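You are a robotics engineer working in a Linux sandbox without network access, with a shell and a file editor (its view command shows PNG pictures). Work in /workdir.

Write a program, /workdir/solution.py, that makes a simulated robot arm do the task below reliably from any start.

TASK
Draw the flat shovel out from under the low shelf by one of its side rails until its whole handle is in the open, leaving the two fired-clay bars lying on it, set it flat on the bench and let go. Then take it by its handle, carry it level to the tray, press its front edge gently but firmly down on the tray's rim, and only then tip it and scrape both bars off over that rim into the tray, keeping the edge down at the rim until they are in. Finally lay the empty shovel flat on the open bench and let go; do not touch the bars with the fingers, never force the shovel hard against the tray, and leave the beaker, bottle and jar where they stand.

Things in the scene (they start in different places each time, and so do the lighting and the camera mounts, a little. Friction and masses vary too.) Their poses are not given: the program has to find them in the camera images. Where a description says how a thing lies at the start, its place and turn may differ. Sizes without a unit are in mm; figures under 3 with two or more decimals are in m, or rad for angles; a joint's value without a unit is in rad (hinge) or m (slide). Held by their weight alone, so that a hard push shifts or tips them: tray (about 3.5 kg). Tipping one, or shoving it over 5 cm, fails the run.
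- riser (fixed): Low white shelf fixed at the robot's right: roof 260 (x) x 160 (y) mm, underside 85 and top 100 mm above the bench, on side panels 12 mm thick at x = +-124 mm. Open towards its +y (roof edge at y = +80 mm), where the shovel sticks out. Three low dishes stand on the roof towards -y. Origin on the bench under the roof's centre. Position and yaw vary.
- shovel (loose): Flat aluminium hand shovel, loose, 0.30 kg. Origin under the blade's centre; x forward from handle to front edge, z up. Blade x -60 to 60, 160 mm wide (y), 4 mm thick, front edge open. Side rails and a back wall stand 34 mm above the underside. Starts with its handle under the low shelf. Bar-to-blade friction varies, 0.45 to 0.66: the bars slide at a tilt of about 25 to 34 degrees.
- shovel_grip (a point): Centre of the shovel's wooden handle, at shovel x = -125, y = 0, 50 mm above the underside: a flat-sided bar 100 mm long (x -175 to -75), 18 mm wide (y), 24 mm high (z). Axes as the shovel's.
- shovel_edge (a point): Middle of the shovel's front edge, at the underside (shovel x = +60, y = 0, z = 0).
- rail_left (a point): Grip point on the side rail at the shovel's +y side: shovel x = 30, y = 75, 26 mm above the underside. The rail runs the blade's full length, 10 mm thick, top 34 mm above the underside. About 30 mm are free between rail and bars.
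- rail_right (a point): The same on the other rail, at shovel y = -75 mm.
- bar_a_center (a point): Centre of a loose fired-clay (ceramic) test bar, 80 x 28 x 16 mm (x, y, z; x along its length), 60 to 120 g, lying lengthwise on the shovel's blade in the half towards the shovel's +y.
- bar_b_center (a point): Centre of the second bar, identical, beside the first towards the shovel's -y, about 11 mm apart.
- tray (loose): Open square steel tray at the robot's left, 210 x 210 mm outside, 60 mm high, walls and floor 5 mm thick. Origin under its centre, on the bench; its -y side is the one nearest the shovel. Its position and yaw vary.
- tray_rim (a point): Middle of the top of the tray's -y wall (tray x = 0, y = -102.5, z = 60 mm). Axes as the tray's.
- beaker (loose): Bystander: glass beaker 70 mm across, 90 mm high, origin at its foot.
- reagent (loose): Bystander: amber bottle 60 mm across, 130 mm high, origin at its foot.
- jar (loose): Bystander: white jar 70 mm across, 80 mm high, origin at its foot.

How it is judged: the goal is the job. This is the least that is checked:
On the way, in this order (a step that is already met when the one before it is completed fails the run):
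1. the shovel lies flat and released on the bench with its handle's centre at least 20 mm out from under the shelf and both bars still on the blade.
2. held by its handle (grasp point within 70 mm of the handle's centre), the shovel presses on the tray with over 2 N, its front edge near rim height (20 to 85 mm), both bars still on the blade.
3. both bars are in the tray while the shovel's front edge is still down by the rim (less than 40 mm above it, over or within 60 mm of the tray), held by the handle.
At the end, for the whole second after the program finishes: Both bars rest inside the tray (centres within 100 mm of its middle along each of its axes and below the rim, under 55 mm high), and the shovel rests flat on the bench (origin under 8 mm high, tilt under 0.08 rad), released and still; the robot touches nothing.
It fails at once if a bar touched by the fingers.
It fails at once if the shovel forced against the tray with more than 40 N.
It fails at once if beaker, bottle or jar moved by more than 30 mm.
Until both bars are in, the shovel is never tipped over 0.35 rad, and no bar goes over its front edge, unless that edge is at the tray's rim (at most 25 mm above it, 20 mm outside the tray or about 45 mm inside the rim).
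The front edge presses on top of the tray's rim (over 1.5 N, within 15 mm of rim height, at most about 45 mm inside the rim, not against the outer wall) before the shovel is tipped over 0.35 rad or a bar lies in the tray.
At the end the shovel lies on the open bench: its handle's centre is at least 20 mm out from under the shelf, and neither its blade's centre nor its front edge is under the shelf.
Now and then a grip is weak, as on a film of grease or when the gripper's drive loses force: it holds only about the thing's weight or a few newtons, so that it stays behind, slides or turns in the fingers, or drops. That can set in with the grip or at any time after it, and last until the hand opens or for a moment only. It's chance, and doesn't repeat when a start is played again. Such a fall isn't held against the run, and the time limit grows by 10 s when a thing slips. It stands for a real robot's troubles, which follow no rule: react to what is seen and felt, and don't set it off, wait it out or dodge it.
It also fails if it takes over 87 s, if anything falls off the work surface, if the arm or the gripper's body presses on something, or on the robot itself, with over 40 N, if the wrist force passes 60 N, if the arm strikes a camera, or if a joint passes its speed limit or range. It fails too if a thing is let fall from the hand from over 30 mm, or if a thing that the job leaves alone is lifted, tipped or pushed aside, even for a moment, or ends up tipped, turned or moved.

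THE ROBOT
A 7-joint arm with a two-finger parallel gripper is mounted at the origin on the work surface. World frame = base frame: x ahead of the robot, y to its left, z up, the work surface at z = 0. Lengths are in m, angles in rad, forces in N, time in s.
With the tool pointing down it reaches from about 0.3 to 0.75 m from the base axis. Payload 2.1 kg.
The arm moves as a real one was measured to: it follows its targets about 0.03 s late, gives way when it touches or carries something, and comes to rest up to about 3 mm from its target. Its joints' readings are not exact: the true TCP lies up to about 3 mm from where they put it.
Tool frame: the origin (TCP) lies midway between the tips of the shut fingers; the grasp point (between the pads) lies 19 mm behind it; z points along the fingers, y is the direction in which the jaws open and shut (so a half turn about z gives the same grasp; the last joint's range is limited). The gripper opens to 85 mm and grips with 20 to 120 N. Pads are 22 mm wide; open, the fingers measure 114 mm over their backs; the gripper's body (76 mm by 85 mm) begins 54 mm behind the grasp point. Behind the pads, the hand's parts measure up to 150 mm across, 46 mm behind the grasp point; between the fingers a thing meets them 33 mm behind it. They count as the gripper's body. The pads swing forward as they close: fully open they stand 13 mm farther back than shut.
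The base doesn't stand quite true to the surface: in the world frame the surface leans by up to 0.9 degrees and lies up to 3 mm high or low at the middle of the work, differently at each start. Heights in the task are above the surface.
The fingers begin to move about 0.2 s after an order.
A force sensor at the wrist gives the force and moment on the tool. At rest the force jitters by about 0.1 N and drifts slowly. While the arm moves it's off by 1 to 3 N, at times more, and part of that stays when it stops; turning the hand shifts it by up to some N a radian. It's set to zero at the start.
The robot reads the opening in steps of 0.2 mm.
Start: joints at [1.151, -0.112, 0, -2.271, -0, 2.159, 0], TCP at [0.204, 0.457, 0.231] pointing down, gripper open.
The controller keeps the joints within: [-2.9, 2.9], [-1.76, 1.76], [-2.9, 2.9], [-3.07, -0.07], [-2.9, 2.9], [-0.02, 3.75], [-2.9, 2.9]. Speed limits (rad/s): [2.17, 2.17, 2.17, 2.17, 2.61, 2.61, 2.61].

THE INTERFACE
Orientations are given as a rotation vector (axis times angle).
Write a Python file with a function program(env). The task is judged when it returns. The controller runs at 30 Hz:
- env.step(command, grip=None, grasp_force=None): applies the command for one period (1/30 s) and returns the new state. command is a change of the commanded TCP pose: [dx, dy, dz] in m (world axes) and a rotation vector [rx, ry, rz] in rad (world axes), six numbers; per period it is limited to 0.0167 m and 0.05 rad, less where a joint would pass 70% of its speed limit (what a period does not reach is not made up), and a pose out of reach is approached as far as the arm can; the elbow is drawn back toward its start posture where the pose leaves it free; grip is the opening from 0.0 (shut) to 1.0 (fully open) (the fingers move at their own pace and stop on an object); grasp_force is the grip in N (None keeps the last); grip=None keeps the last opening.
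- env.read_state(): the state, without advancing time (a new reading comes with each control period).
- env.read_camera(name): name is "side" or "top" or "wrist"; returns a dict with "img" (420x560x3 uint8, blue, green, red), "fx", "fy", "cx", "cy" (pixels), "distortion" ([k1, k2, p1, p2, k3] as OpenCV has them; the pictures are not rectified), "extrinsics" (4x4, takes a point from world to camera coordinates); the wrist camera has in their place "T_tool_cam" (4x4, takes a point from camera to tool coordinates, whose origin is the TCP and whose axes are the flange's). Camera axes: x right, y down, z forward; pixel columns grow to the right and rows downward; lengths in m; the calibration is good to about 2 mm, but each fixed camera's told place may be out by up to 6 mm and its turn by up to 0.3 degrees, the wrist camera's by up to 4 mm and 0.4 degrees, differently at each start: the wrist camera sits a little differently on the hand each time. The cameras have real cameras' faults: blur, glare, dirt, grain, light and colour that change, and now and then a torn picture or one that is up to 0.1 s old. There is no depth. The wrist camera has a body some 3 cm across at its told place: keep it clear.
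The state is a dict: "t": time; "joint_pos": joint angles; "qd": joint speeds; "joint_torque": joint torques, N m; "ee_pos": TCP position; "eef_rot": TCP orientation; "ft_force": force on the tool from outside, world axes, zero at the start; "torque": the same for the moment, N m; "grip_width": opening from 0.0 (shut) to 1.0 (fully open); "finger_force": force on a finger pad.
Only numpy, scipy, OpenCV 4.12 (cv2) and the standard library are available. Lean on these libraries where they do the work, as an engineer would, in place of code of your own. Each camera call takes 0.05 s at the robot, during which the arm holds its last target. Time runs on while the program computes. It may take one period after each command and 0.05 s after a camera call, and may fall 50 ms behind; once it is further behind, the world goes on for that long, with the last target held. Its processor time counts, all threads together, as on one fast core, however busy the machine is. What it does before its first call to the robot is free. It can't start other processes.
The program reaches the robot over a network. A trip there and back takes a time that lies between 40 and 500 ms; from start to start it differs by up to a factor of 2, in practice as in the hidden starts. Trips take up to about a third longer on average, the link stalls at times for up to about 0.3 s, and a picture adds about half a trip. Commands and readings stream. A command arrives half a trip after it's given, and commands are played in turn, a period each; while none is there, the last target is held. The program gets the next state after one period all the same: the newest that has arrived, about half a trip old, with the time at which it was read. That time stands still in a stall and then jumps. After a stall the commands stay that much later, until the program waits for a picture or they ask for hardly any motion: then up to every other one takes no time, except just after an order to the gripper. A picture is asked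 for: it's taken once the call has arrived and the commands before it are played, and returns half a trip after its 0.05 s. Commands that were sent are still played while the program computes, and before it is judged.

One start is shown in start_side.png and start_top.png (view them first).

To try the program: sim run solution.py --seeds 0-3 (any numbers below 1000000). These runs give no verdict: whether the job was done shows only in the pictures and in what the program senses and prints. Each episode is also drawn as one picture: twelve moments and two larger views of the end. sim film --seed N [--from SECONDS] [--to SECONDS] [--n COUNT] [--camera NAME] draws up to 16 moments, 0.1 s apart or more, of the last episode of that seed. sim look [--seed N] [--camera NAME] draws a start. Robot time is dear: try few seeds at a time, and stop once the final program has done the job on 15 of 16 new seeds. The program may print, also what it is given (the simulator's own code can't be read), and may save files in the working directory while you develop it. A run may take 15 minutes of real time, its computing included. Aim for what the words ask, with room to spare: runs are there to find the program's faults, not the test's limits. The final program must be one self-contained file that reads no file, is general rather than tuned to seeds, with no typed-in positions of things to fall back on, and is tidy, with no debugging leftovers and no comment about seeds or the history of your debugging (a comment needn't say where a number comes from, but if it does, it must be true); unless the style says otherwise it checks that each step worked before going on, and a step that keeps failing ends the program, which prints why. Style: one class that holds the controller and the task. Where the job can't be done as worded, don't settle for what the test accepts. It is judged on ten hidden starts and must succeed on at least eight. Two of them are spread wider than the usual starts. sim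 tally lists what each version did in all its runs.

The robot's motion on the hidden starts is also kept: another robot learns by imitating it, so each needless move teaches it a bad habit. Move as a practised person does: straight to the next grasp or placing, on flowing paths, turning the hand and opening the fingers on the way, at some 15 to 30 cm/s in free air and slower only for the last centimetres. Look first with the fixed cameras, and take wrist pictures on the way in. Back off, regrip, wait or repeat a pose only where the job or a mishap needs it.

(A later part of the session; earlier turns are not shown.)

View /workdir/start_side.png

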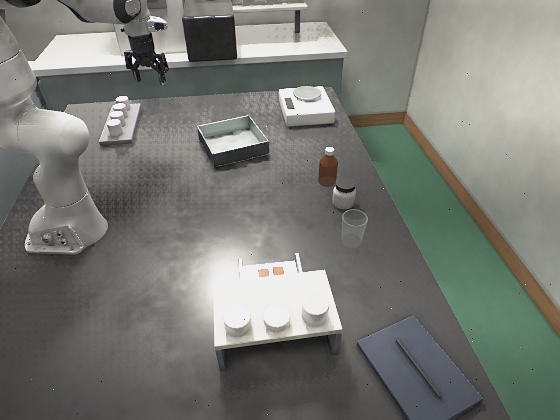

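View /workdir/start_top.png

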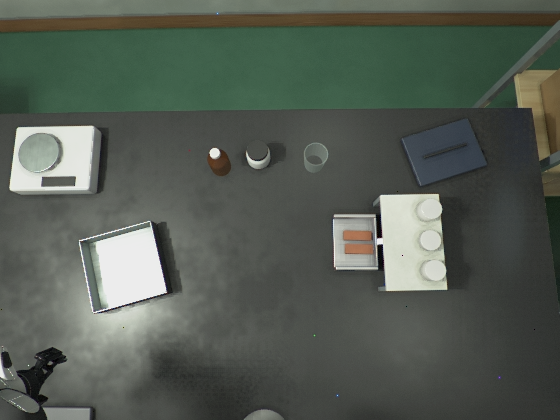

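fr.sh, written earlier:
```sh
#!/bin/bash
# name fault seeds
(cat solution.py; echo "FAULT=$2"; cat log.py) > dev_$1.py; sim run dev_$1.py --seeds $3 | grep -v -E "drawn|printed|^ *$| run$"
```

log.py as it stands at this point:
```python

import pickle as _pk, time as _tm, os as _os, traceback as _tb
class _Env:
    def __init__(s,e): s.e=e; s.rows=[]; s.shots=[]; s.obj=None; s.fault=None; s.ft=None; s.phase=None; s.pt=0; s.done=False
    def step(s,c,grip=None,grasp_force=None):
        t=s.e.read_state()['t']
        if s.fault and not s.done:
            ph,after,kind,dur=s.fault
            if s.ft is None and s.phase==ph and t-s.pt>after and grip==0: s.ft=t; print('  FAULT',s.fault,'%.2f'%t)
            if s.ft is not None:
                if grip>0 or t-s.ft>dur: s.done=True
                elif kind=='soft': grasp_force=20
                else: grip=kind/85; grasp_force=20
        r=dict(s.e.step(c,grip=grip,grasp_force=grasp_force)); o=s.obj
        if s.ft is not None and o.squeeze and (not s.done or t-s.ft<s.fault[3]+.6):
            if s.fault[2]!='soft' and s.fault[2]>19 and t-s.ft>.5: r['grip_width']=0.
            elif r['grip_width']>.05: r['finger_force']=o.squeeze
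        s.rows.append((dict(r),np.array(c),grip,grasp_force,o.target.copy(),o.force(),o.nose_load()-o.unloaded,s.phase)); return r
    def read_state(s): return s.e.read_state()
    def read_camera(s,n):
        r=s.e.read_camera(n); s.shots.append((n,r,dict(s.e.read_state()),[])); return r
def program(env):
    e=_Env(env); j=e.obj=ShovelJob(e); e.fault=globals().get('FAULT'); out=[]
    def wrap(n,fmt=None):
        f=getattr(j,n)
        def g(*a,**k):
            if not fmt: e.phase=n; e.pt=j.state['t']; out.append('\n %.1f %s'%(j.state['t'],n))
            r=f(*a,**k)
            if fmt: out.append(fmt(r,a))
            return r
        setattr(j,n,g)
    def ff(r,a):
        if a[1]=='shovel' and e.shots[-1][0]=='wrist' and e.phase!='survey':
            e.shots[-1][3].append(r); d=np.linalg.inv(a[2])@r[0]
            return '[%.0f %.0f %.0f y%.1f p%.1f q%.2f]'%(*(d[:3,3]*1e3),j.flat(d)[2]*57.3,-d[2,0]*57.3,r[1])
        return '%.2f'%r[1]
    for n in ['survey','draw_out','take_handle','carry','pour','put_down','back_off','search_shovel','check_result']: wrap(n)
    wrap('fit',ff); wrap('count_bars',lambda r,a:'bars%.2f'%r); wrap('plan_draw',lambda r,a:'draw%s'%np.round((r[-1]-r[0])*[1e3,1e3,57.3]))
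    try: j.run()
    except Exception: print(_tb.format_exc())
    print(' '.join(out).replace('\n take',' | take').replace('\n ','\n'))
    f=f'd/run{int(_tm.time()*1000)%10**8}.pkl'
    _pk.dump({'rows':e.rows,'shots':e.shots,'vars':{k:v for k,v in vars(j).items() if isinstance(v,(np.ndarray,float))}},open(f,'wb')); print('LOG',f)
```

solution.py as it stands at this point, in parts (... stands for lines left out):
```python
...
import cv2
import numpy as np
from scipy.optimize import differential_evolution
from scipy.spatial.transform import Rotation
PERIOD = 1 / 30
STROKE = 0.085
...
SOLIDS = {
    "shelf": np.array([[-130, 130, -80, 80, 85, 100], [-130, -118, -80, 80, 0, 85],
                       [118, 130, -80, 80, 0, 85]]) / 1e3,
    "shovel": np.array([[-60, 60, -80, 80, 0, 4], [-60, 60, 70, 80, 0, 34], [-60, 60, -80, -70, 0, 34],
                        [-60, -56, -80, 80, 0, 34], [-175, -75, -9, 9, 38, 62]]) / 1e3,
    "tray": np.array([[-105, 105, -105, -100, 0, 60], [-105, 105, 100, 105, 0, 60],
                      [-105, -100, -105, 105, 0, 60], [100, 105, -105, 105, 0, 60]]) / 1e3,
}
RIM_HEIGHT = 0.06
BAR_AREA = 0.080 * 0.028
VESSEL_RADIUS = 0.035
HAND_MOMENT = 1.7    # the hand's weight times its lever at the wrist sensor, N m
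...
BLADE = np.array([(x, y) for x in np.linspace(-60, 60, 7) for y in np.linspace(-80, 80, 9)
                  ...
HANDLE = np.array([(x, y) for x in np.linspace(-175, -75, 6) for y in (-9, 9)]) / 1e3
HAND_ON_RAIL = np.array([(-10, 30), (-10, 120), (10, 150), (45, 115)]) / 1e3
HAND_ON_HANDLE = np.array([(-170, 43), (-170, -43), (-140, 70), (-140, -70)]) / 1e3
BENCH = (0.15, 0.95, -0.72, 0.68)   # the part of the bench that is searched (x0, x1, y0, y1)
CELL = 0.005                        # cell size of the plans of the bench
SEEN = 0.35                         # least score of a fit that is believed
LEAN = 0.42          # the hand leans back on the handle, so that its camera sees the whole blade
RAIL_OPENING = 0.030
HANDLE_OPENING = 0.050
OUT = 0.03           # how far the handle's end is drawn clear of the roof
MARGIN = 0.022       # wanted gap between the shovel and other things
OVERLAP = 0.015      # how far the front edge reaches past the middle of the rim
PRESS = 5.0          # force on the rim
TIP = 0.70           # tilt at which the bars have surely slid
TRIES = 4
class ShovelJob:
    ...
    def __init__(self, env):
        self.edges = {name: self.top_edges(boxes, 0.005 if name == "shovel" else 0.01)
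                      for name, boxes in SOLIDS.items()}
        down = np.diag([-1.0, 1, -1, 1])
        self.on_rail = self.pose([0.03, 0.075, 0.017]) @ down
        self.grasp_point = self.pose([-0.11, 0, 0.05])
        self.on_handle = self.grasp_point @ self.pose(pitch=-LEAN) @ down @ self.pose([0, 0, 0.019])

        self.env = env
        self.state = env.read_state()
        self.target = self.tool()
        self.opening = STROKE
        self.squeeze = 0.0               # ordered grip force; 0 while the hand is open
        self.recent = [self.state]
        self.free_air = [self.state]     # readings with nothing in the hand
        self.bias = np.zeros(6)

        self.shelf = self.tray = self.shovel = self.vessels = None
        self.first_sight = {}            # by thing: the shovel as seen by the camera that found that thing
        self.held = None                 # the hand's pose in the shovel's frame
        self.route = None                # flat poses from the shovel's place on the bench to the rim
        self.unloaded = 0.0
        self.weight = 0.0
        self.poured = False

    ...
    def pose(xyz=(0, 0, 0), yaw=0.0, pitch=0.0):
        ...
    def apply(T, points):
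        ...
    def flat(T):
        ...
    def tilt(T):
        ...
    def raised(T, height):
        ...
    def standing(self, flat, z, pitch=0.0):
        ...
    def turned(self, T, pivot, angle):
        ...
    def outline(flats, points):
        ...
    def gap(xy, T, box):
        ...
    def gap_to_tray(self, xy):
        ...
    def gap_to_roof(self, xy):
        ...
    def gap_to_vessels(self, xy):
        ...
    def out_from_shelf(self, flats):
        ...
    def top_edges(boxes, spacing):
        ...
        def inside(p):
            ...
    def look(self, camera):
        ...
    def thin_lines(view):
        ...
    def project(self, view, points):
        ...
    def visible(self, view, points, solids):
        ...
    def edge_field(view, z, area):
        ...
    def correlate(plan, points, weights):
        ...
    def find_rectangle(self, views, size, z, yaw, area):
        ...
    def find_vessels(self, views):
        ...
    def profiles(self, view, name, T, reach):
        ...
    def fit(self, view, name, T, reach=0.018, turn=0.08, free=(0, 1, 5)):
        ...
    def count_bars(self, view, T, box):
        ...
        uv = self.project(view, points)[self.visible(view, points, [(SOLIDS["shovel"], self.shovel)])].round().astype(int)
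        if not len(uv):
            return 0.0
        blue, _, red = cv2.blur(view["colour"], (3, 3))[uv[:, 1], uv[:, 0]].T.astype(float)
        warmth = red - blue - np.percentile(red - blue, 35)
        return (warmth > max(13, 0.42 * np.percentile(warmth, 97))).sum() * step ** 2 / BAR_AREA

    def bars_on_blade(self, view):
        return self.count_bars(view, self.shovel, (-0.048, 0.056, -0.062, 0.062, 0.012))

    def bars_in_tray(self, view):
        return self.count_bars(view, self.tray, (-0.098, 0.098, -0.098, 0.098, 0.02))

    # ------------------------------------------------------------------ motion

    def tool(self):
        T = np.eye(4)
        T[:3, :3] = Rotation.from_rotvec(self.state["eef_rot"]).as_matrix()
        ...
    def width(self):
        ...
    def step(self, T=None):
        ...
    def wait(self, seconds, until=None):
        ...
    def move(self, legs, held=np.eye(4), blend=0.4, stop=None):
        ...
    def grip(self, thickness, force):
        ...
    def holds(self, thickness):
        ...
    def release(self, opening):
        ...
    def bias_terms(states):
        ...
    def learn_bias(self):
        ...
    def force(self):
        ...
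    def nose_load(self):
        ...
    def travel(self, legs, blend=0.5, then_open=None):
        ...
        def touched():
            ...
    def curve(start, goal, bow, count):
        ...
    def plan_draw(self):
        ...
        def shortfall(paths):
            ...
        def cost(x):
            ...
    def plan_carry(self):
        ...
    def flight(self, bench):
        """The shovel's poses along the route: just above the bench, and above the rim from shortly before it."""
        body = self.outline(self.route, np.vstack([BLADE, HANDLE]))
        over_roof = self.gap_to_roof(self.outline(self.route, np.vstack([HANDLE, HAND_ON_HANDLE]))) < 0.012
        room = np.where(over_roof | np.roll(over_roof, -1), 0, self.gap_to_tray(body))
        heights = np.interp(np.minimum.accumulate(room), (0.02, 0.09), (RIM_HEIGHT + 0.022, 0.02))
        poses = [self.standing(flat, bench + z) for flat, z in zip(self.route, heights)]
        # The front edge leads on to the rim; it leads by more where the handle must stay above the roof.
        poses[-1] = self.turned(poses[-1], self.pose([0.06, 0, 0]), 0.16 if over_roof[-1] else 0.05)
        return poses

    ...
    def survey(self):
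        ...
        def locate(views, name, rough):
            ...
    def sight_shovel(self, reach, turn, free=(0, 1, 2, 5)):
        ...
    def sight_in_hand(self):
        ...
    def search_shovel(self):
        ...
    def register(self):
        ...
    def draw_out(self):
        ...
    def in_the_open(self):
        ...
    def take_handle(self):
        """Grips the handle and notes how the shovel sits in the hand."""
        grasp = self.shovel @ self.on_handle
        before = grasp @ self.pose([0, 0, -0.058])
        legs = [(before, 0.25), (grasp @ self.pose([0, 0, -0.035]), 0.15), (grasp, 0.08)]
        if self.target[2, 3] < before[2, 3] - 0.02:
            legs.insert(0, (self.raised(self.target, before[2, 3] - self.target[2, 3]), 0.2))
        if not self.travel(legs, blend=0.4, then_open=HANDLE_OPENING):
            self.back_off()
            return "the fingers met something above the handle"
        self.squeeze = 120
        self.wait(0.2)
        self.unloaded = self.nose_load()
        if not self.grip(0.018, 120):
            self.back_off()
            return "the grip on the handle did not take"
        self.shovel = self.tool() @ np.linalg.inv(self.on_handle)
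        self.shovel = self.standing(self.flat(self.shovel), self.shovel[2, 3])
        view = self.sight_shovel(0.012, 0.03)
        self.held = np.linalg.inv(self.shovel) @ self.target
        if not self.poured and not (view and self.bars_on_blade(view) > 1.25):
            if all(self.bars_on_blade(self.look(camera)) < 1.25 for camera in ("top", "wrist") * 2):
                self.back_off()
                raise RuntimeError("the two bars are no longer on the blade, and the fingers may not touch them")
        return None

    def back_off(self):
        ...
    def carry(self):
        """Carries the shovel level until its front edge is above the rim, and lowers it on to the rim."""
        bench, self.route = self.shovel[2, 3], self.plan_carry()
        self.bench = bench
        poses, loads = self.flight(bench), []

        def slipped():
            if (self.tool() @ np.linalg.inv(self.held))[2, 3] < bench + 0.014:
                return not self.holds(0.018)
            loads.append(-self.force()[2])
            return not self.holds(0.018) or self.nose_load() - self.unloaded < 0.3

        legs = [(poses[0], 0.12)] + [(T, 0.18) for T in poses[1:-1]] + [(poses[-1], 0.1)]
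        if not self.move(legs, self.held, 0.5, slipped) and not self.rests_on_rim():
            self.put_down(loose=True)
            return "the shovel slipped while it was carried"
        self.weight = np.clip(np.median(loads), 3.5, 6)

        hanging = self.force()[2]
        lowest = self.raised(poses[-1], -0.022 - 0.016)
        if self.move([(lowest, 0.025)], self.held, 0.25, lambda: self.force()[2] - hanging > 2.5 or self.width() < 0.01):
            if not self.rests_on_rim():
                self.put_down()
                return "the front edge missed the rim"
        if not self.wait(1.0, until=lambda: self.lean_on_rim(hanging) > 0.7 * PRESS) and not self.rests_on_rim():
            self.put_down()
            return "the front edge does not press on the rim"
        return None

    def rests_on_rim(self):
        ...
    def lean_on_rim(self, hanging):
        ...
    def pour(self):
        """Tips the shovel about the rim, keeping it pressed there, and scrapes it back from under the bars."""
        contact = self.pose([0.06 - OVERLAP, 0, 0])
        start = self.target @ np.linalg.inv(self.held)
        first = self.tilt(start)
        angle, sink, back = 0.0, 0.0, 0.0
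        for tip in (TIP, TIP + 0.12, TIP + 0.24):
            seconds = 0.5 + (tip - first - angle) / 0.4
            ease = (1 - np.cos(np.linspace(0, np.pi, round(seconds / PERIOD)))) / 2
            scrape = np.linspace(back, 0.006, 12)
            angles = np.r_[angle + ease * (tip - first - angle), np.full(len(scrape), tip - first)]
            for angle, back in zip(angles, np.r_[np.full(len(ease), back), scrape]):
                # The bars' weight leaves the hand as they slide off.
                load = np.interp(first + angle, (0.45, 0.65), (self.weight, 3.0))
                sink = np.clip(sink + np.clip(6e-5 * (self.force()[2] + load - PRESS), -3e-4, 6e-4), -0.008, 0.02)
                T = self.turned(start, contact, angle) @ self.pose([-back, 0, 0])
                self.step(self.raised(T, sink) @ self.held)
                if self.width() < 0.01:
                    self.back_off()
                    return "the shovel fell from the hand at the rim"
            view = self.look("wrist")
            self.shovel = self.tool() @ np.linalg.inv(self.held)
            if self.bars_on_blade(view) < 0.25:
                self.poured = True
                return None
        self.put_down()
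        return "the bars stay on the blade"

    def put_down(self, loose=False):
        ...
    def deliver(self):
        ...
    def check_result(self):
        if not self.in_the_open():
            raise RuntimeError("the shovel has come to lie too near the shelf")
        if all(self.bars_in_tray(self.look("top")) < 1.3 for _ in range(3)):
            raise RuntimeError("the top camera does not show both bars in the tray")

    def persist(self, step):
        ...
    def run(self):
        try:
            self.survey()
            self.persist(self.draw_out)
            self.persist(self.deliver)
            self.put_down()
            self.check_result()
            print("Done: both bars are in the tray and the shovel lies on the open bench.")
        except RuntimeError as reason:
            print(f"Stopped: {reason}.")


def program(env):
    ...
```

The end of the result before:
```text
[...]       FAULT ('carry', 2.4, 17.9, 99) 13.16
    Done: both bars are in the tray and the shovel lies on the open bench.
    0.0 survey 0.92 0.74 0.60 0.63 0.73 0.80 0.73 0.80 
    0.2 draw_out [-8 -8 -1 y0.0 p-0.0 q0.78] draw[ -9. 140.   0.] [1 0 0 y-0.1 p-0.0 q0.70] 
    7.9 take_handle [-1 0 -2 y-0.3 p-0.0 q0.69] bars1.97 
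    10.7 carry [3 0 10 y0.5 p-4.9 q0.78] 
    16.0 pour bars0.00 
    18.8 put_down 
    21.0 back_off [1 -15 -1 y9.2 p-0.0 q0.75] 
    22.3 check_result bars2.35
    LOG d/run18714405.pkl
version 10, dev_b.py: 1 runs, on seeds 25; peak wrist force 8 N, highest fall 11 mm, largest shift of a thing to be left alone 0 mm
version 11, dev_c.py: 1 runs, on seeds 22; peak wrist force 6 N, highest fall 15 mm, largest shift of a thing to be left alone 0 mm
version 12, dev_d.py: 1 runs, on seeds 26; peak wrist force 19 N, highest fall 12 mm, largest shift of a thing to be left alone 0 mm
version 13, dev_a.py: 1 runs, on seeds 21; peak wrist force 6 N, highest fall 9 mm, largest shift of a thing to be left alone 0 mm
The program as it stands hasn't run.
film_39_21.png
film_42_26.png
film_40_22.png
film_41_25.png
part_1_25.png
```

```bash
cd /workdir; sed -i 's/(not s.done or t-s.ft<s.fault\[3\]+.6)/(not s.done)/' log.py; python3 show.py d/run18714405.pkl 10 23; sim film --seed 25 --from 13.1 --to 15.5 --n 12 --camera wrist
```

View /workdir/pics/film_40_22.png

View /workdir/pics/plot.png

View /workdir/pics/part_2_25.png

```text
picture: /workdir/pics/part_2_25.png
```

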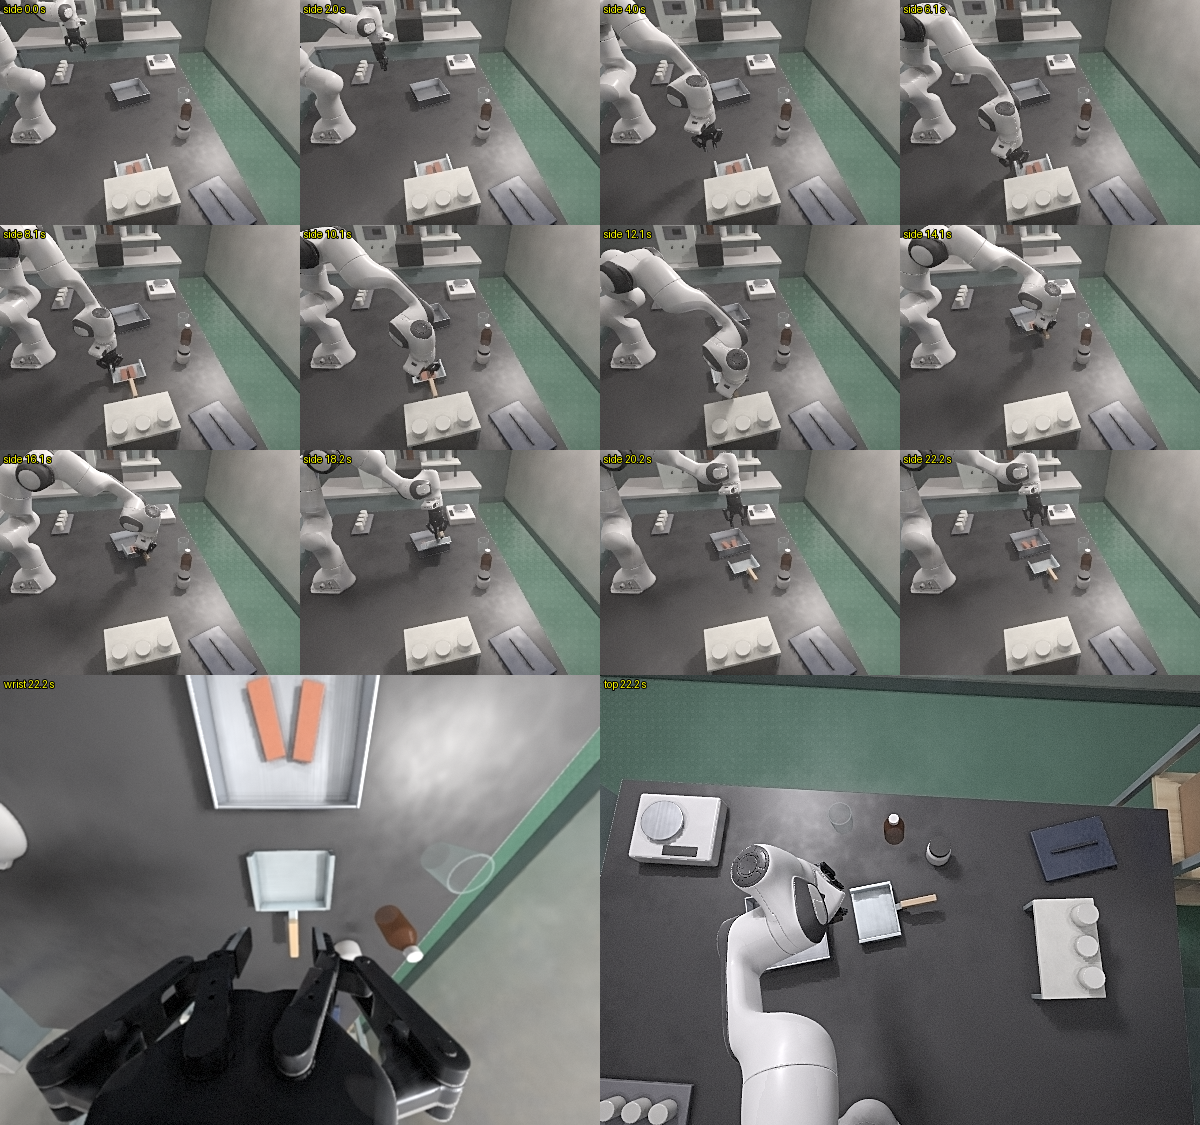

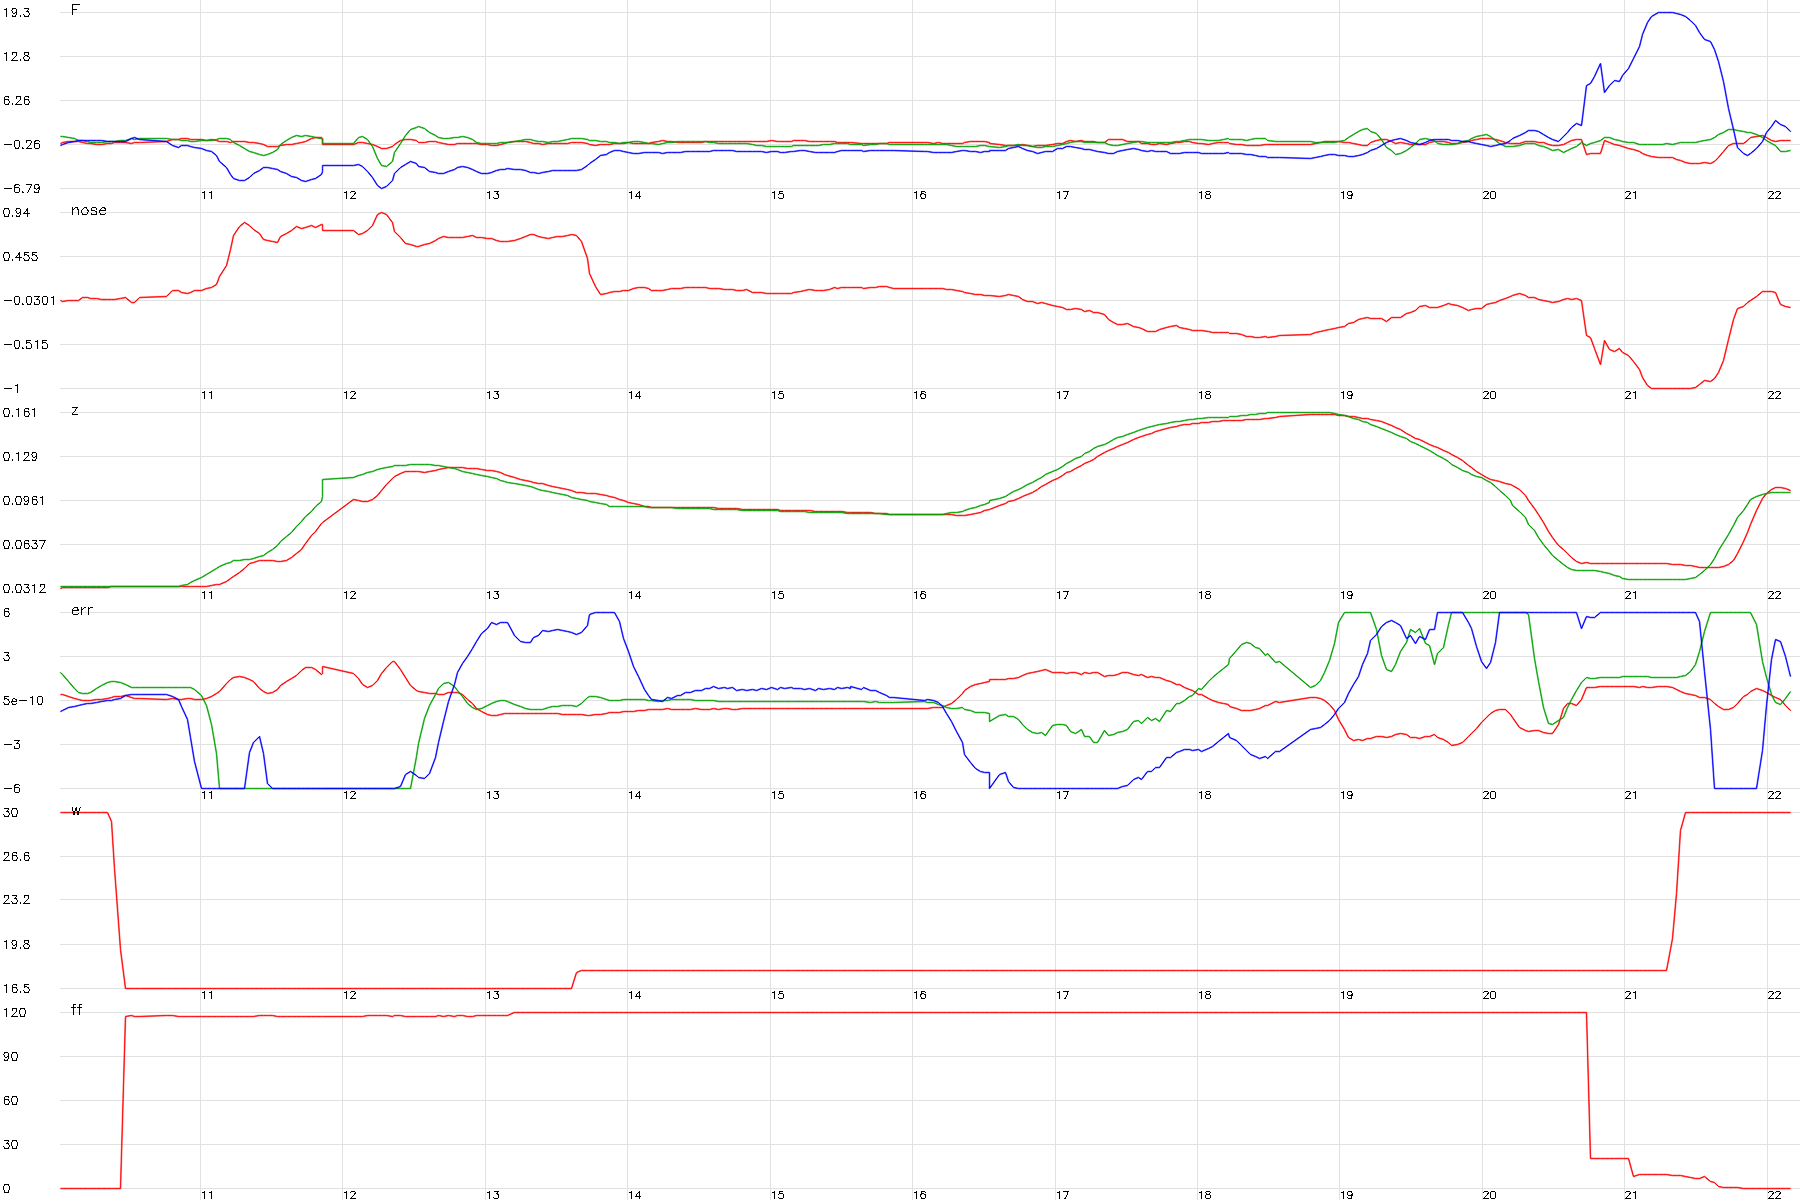

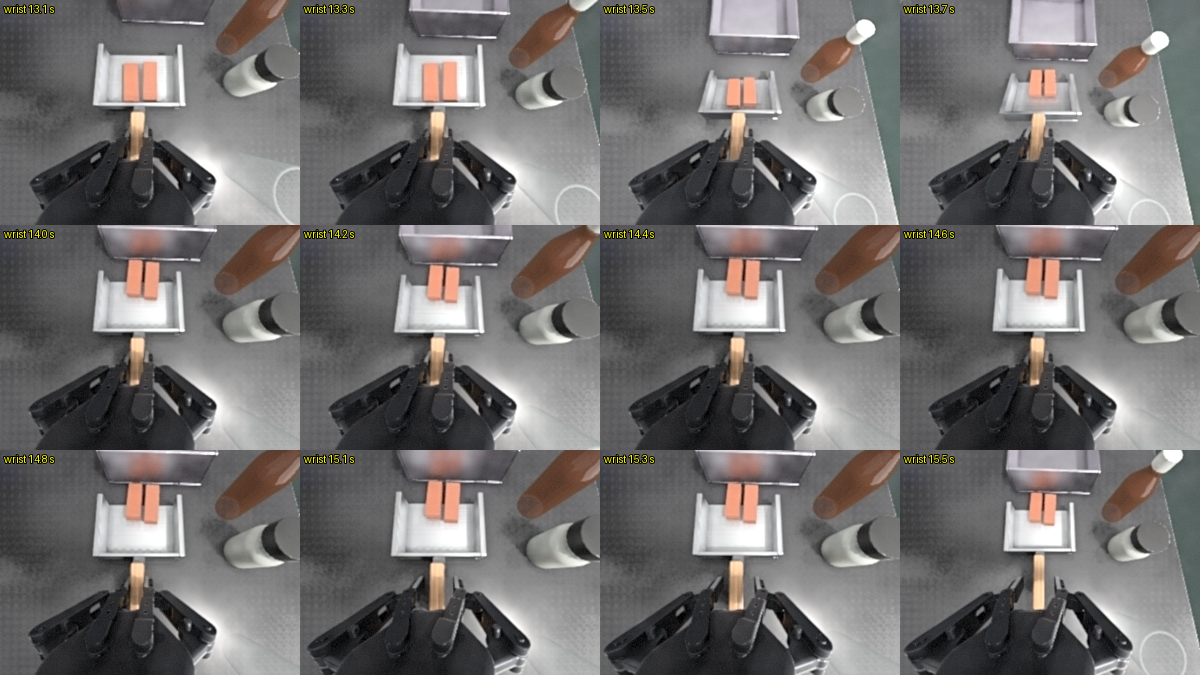

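```bash
cd /workdir; python3 - <<'E'
s=open('solution.py').read()
def R(a,b):
    global s
    assert s.count(a)==1,a
    s=s.replace(a,b)
R('''    def bars_on_blade(self, view):
        return self.count_bars(view, self.shovel, (-0.048, 0.056, -0.062, 0.062, 0.012))

    def bars_in_tray(self, view):
        return self.count_bars(view, self.tray, (-0.098, 0.098, -0.098, 0.098, 0.02))
''','''    def bars_on_blade(self, view, overhang=0.0):
        return self.count_bars(view, self.shovel, (-0.048, 0.056 + overhang, -0.062, 0.062, 0.012))

    def both_bars_in_tray(self):
        return any(self.count_bars(self.look(camera), self.tray, (-0.098, 0.098, -0.098, 0.098, 0.02)) > 1.3
                   for camera in ("top", "wrist", "side") * 2)
''')
R('''        if not self.poured and not (view and self.bars_on_blade(view) > 1.25):
            if all(self.bars_on_blade(self.look(camera)) < 1.25 for camera in ("top", "wrist") * 2):
                self.back_off()
                raise RuntimeError("the two bars are no longer on the blade, and the fingers may not touch them")
        return None
''','''        for camera in ("top", "wrist") * 2:
            if view:
                inside, with_ends = self.bars_on_blade(view), self.bars_on_blade(view, 0.04)
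                if inside > 0.8 and with_ends > 1.25:
                    self.overhang = 0.04 if with_ends > inside + 0.3 else 0.0
                    return None
            view = self.look(camera)
        self.back_off()
        raise RuntimeError("the two bars are no longer on the blade, and the fingers may not touch them")
''')
R("0, self.gap_to_tray(body))","0, self.gap_to_tray(body) - self.overhang)")
R('''        self.unloaded = 0.0
        self.weight = 0.0
        self.poured = False
''','''        self.bench = 0.0                 # the bench's height where the shovel was picked up
        self.overhang = 0.0              # room to leave for bars that stick out over the front edge
        self.unloaded = 0.0              # nose_load() without the shovel
        self.weight = 0.0                # of the shovel with its bars
''')
R('''                    self.back_off()
                    return "the shovel fell from the hand at the rim"''','''                    self.put_down()
                    return None if self.both_bars_in_tray() else "the shovel fell from the hand at the rim"''')
R('''                self.poured = True
                return None''','''                self.put_down()
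                return None''')
R('''            self.put_down()
            self.check_result()''','''            self.check_result()''')
R('''        if all(self.bars_in_tray(self.look("top")) < 1.3 for _ in range(3)):
            raise RuntimeError("the top camera does not show both bars in the tray")''','''        if not self.both_bars_in_tray():
            raise RuntimeError("the cameras do not show both bars in the tray")''')
open('solution.py','w').write(s)
E
./fr.sh a "('carry',0.9,25,99)" 21 > o1 & ./fr.sh b "('carry',1.7,17.9,99)" 25 > o2 & ./fr.sh c "('pour',0.0,25,99)" 22 > o3 & ./fr.sh d "('put_down',0.2,25,99)" 19 > o4; wait; cat o1 o2 o3 o4; sim tally | tail -5; ls -t pics | head -5
```

```text
seed 21: ran (27.48 s, 0.86 s of it while the program computed)
  peaks (forces smoothed over 0.04 s; joint_speed as a share of its limit): {'wrist_N': 6.43, 'joint_speed': 0.54}
      FAULT ('carry', 0.9, 25, 99) 12.27
    14.2 s: the shovel slipped while it was carried
    Done: both bars are in the tray and the shovel lies on the open bench.
    0.0 survey 0.90 0.91 0.63 0.45 0.67 0.89 0.68 0.89 
    0.3 draw_out [-6 3 5 y0.1 p-0.0 q0.84] draw[ 31. 131.   0.] [1 1 0 y0.3 p-0.0 q0.76] 
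    8.2 take_handle [-2 -1 -0 y-0.4 p-0.0 q0.79] bars2.21 bars2.25 
    11.4 carry 
    12.6 put_down 
    12.8 back_off [-4 0 -1 y0.4 p-0.0 q0.81] 
    14.2 take_handle [0 -1 1 y-0.0 p-0.0 q0.75] bars2.29 bars2.33 
    16.2 carry 
    19.3 pour bars0.00 
    22.0 put_down 
    24.6 back_off [-0 -1 -1 y-0.1 p-0.0 q0.83] 
    26.0 check_result bars2.15
    LOG d/run18812842.pkl
seed 25: ran (29.99 s, 0.92 s of it while the program computed)
  peaks (forces smoothed over 0.04 s; joint_speed as a share of its limit): {'wrist_N': 16.48, 'joint_speed': 0.63}
      FAULT ('carry', 1.7, 17.9, 99) 13.17
    16.0 s: the shovel slipped while it was carried
    Stopped: the cameras do not show both bars in the tray.
    0.0 survey 0.91 0.90 0.53 0.58 0.74 0.86 0.74 0.86 
    0.3 draw_out [-4 -1 3 y0.0 p-0.0 q0.86] draw[  1. 145.   0.] [1 3 0 y0.1 p-0.0 q0.88] 
    8.6 take_handle [-1 2 0 y-0.4 p-0.0 q0.72] bars2.22 bars2.28 
    11.4 carry 
    13.6 put_down 
    14.7 back_off [-2 2 -2 y0.9 p-0.0 q0.77] 
    16.0 take_handle [-0 2 0 y-0.5 p-0.0 q0.68] bars1.08 bars1.88 
    17.9 carry 
    20.9 pour bars0.00 
    23.6 put_down 
    26.4 back_off [-3 -2 7 y1.0 p-0.0 q0.52] 
    27.8 check_result bars1.08 bars0.00 bars0.00 bars1.08 bars0.00 bars0.00
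    LOG d/run18817383.pkl
seed 22: ran (34.4 s, 0.8 s of it while the program computed)
  peaks (forces smoothed over 0.04 s; joint_speed as a share of its limit): {'wrist_N': 8.75, 'joint_speed': 0.69}
      FAULT ('pour', 0.0, 25, 99) 15.87
    20.7 s: the shovel fell from the hand at the rim
    Done: both bars are in the tray and the shovel lies on the open bench.
    0.0 survey 0.87 0.88 0.61 0.69 0.66 0.85 0.66 0.85 
    0.3 draw_out [-0 -4 -1 y0.3 p-0.0 q0.75] draw[-18. 134.   0.] [1 -1 0 y0.3 p-0.0 q0.73] 
    9.0 take_handle [-0 -1 1 y0.4 p-0.0 q0.79] bars2.25 bars2.21 
    11.8 carry 
    15.8 pour 
    16.4 put_down 
    16.4 back_off [36 28 -2 y0.9 p-0.0 q0.35] [36 27 -1 y0.6 p-0.0 q0.33] [36 27 -1 y0.7 p-0.0 q0.33] 
    18.1 search_shovel [1 -2 -2 y1.3 p-0.0 q0.74] bars0.00 bars0.13 bars0.00 bars0.00 bars0.12 bars0.00 
    20.7 take_handle [-0 -1 -1 y0.3 p-0.0 q0.74] bars2.16 bars2.16 
    23.2 carry 
    25.9 pour bars0.00 
    28.6 put_down 
    31.3 back_off [0 -0 -0 y-0.1 p-0.0 q0.78] 
    32.9 check_result bars1.82
    LOG d/run18823128.pkl
seed 19: ran (20.57 s, 1.32 s of it while the program computed)
  peaks (forces smoothed over 0.04 s; joint_speed as a share of its limit): {'wrist_N': 6.1, 'joint_speed': 0.57}
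      FAULT ('put_down', 0.2, 25, 99) 16.98
    Stopped: the shovel has come to lie too near the shelf.
    0.0 survey 0.94 0.75 0.67 0.59 0.68 0.84 0.68 0.84 
    0.4 draw_out [-9 4 -1 y-0.8 p-0.0 q0.86] draw[ 42. 110.  26.] [4 -0 0 y-0.7 p-0.0 q0.71] 
    8.1 take_handle [-5 1 1 y-0.1 p-0.0 q0.61] bars2.19 bars2.25 
    10.9 carry 
    13.8 pour bars0.04 
    16.8 put_down 
    17.5 back_off [-13 32 -5 y-0.2 p-0.0 q0.35] [-14 33 -0 y0.3 p-0.0 q0.49] 
    19.2 check_result
    LOG d/run18801184.pkl
version 14, dev_d.py: 1 runs, on seeds 19; peak wrist force 6 N, highest fall 14 mm, largest shift of a thing to be left alone 0 mm
version 15, dev_a.py: 1 runs, on seeds 21; peak wrist force 6 N, highest fall 13 mm, largest shift of a thing to be left alone 0 mm
version 16, dev_b.py: 1 runs, on seeds 25; peak wrist force 16 N, highest fall 14 mm, largest shift of a thing to be left alone 0 mm
version 17, dev_c.py: 1 runs, on seeds 22; peak wrist force 9 N, highest fall 14 mm, largest shift of a thing to be left alone 0 mm
The program as it stands hasn't run.
film_43_22.png
film_46_25.png
film_45_21.png
film_44_19.png
part_2_25.png
```

View /workdir/pics/film_44_19.png

View /workdir/pics/film_46_25.png

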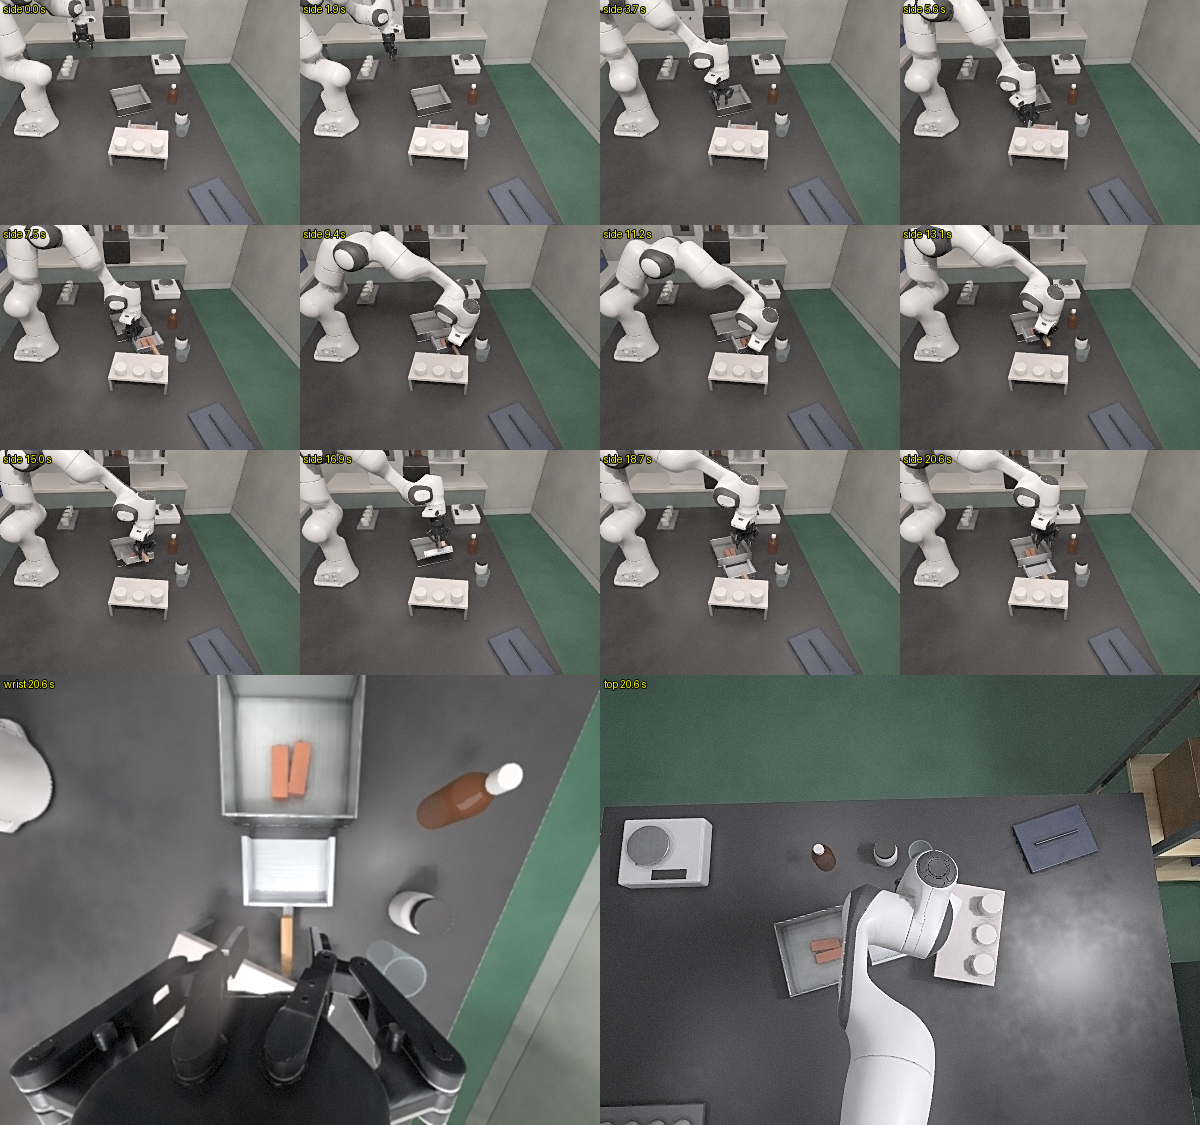

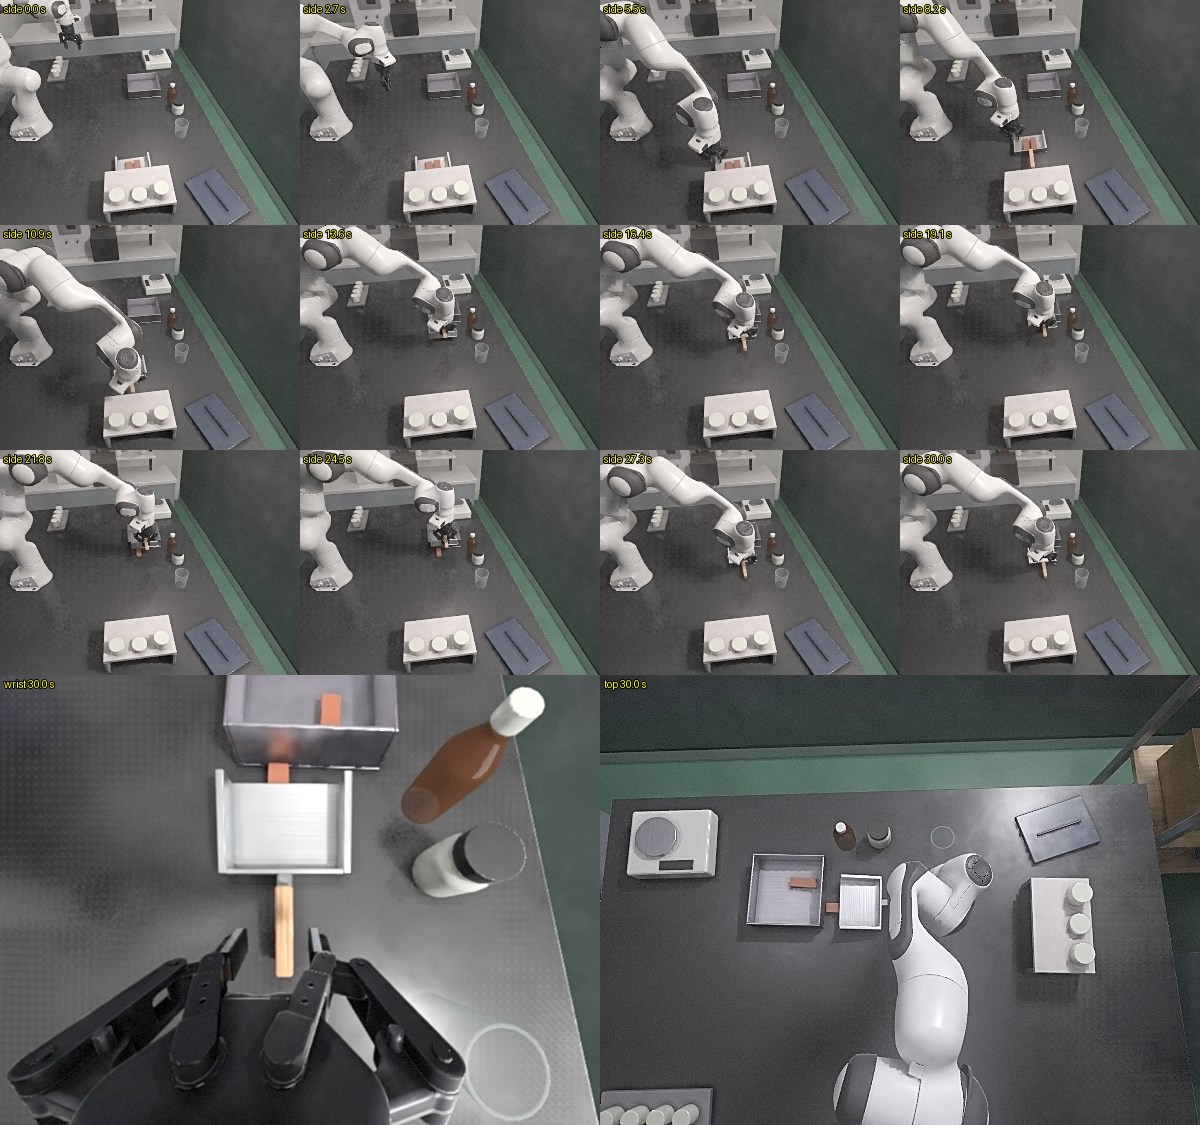

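```bash
cd /workdir; cat > t5.py <<'E'
import pickle,glob,sys,numpy as np,os
from scipy.spatial.transform import Rotation
np.set_printoptions(precision=1,suppress=True,linewidth=200)
for f in sorted(glob.glob('d/run1[89]*.pkl'),key=os.path.getmtime)[int(sys.argv[1]):]:
    d=pickle.load(open(f,'rb'));r=d['rows']
    if len(r[0])<8: continue
    qd=np.abs([x[0]['qd'] for x in r])/([2.17]*4+[2.61]*3);k,jn=np.unravel_index(qd.argmax(),qd.shape);t=np.array([x[0]['t'] for x in r])
    e=[]
    for n,s,st,_ in d['shots'][2:]:
        if n!='wrist': continue
        T=r[min(np.searchsorted(t,st['t']-.03,'right')-1,len(r)-1)][4];e.append('%.1f/%.1f'%(np.linalg.norm(st['ee_pos']-T[:3,3])*1e3,57.3*(Rotation.from_rotvec(st['eef_rot'])*Rotation.from_matrix(T[:3,:3]).inv()).magnitude()))
    c=np.array([x[1] for x in r]);nl=[x[6] for x in r if x[7]=='carry'];F=[x[5][2] for x in r if x[7]=='pour']
    print(f,'qd %.2f j%d t%.1f %s'%(qd.max(),jn+1,t[k],r[k][7]),'cmd %.4f %.3f'%(np.linalg.norm(c[:,:3],axis=1).max(),np.linalg.norm(c[:,3:],axis=1).max()),*e,'| nose min %.2f'%min(nl[22:-30] or [9]),'pourF %.1f %.1f'%(min(F or [0]),max(F or [0])))
E
python3 t5.py 0 | head -14
```

```text
d/run18382218.pkl qd 0.64 j7 t8.3 take_handle cmd 0.0100 0.042 0.5/0.2 0.7/0.1 1.0/0.1 4.5/0.4 0.9/0.1 | nose min 0.53 pourF -1.8 4.3
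d/run18384679.pkl qd 0.57 j4 t9.2 take_handle cmd 0.0085 0.042 0.7/0.1 0.8/0.2 1.0/0.1 4.4/0.4 1.0/0.1 | nose min 0.47 pourF -2.1 5.3
d/run18385056.pkl qd 0.59 j4 t10.1 take_handle cmd 0.0100 0.035 1.1/0.0 0.8/0.1 1.1/0.2 4.5/0.5 1.3/0.1 | nose min 0.49 pourF -1.6 6.3
d/run18389904.pkl qd 0.56 j4 t9.0 take_handle cmd 0.0094 0.042 1.1/0.0 0.9/0.2 0.9/0.1 4.4/0.5 4.3/0.4 4.7/0.6 1.7/0.1 | nose min 0.60 pourF -1.7 3.4
d/run18503155.pkl qd 0.69 j7 t8.9 take_handle cmd 0.0100 0.039 0.9/0.1 0.7/0.1 1.2/0.1 4.8/0.5 1.3/0.1 | nose min 0.58 pourF -1.9 1.9
d/run18503833.pkl qd 0.69 j4 t10.1 take_handle cmd 0.0100 0.032 1.1/0.0 0.8/0.0 0.9/0.1 4.2/0.5 1.0/0.1 | nose min 0.59 pourF -1.4 2.6
d/run18503854.pkl qd 0.54 j7 t8.8 take_handle cmd 0.0100 0.038 1.3/0.0 0.9/0.0 1.1/0.1 4.9/0.5 1.1/0.1 | nose min 0.53 pourF -1.7 4.3
d/run18504423.pkl qd 0.54 j7 t8.8 take_handle cmd 0.0100 0.039 1.2/0.0 0.9/0.1 1.4/0.2 4.3/0.5 1.1/0.1 | nose min 0.59 pourF -1.7 2.8
d/run18537097.pkl qd 0.58 j7 t9.0 take_handle cmd 0.0100 0.037 0.6/0.2 1.2/0.1 1.1/0.1 4.6/0.5 1.5/0.1 | nose min 0.58 pourF -2.3 2.1
d/run18538459.pkl qd 0.54 j4 t9.0 take_handle cmd 0.0100 0.037 1.2/0.0 0.9/0.1 0.9/0.1 4.5/0.5 1.1/0.1 | nose min 0.56 pourF -0.4 4.7
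d/run18541026.pkl qd 0.57 j4 t9.7 take_handle cmd 0.0100 0.035 1.3/0.0 0.9/0.1 0.8/0.1 4.4/0.5 1.4/0.1 | nose min 0.53 pourF -1.8 5.0
d/run18541184.pkl qd 0.63 j4 t9.7 take_handle cmd 0.0100 0.033 1.2/0.0 0.8/0.0 1.2/0.2 4.4/0.5 1.1/0.1 | nose min 0.57 pourF -1.5 2.7
d/run18628119.pkl qd 0.69 j4 t10.2 take_handle cmd 0.0100 0.032 1.2/0.0 0.8/0.0 0.9/0.1 2.5/0.2 1.0/0.1 | nose min 0.61 pourF -2.0 3.7
d/run18629024.pkl qd 0.63 j4 t10.1 take_handle cmd 0.0100 0.033 1.1/0.0 0.8/0.0 1.2/0.2 4.0/0.3 1.4/0.1 0.6/0.2 0.6/0.2 0.6/0.2 1.3/0.1 | nose min 0.65 pourF 0.0 0.0
```

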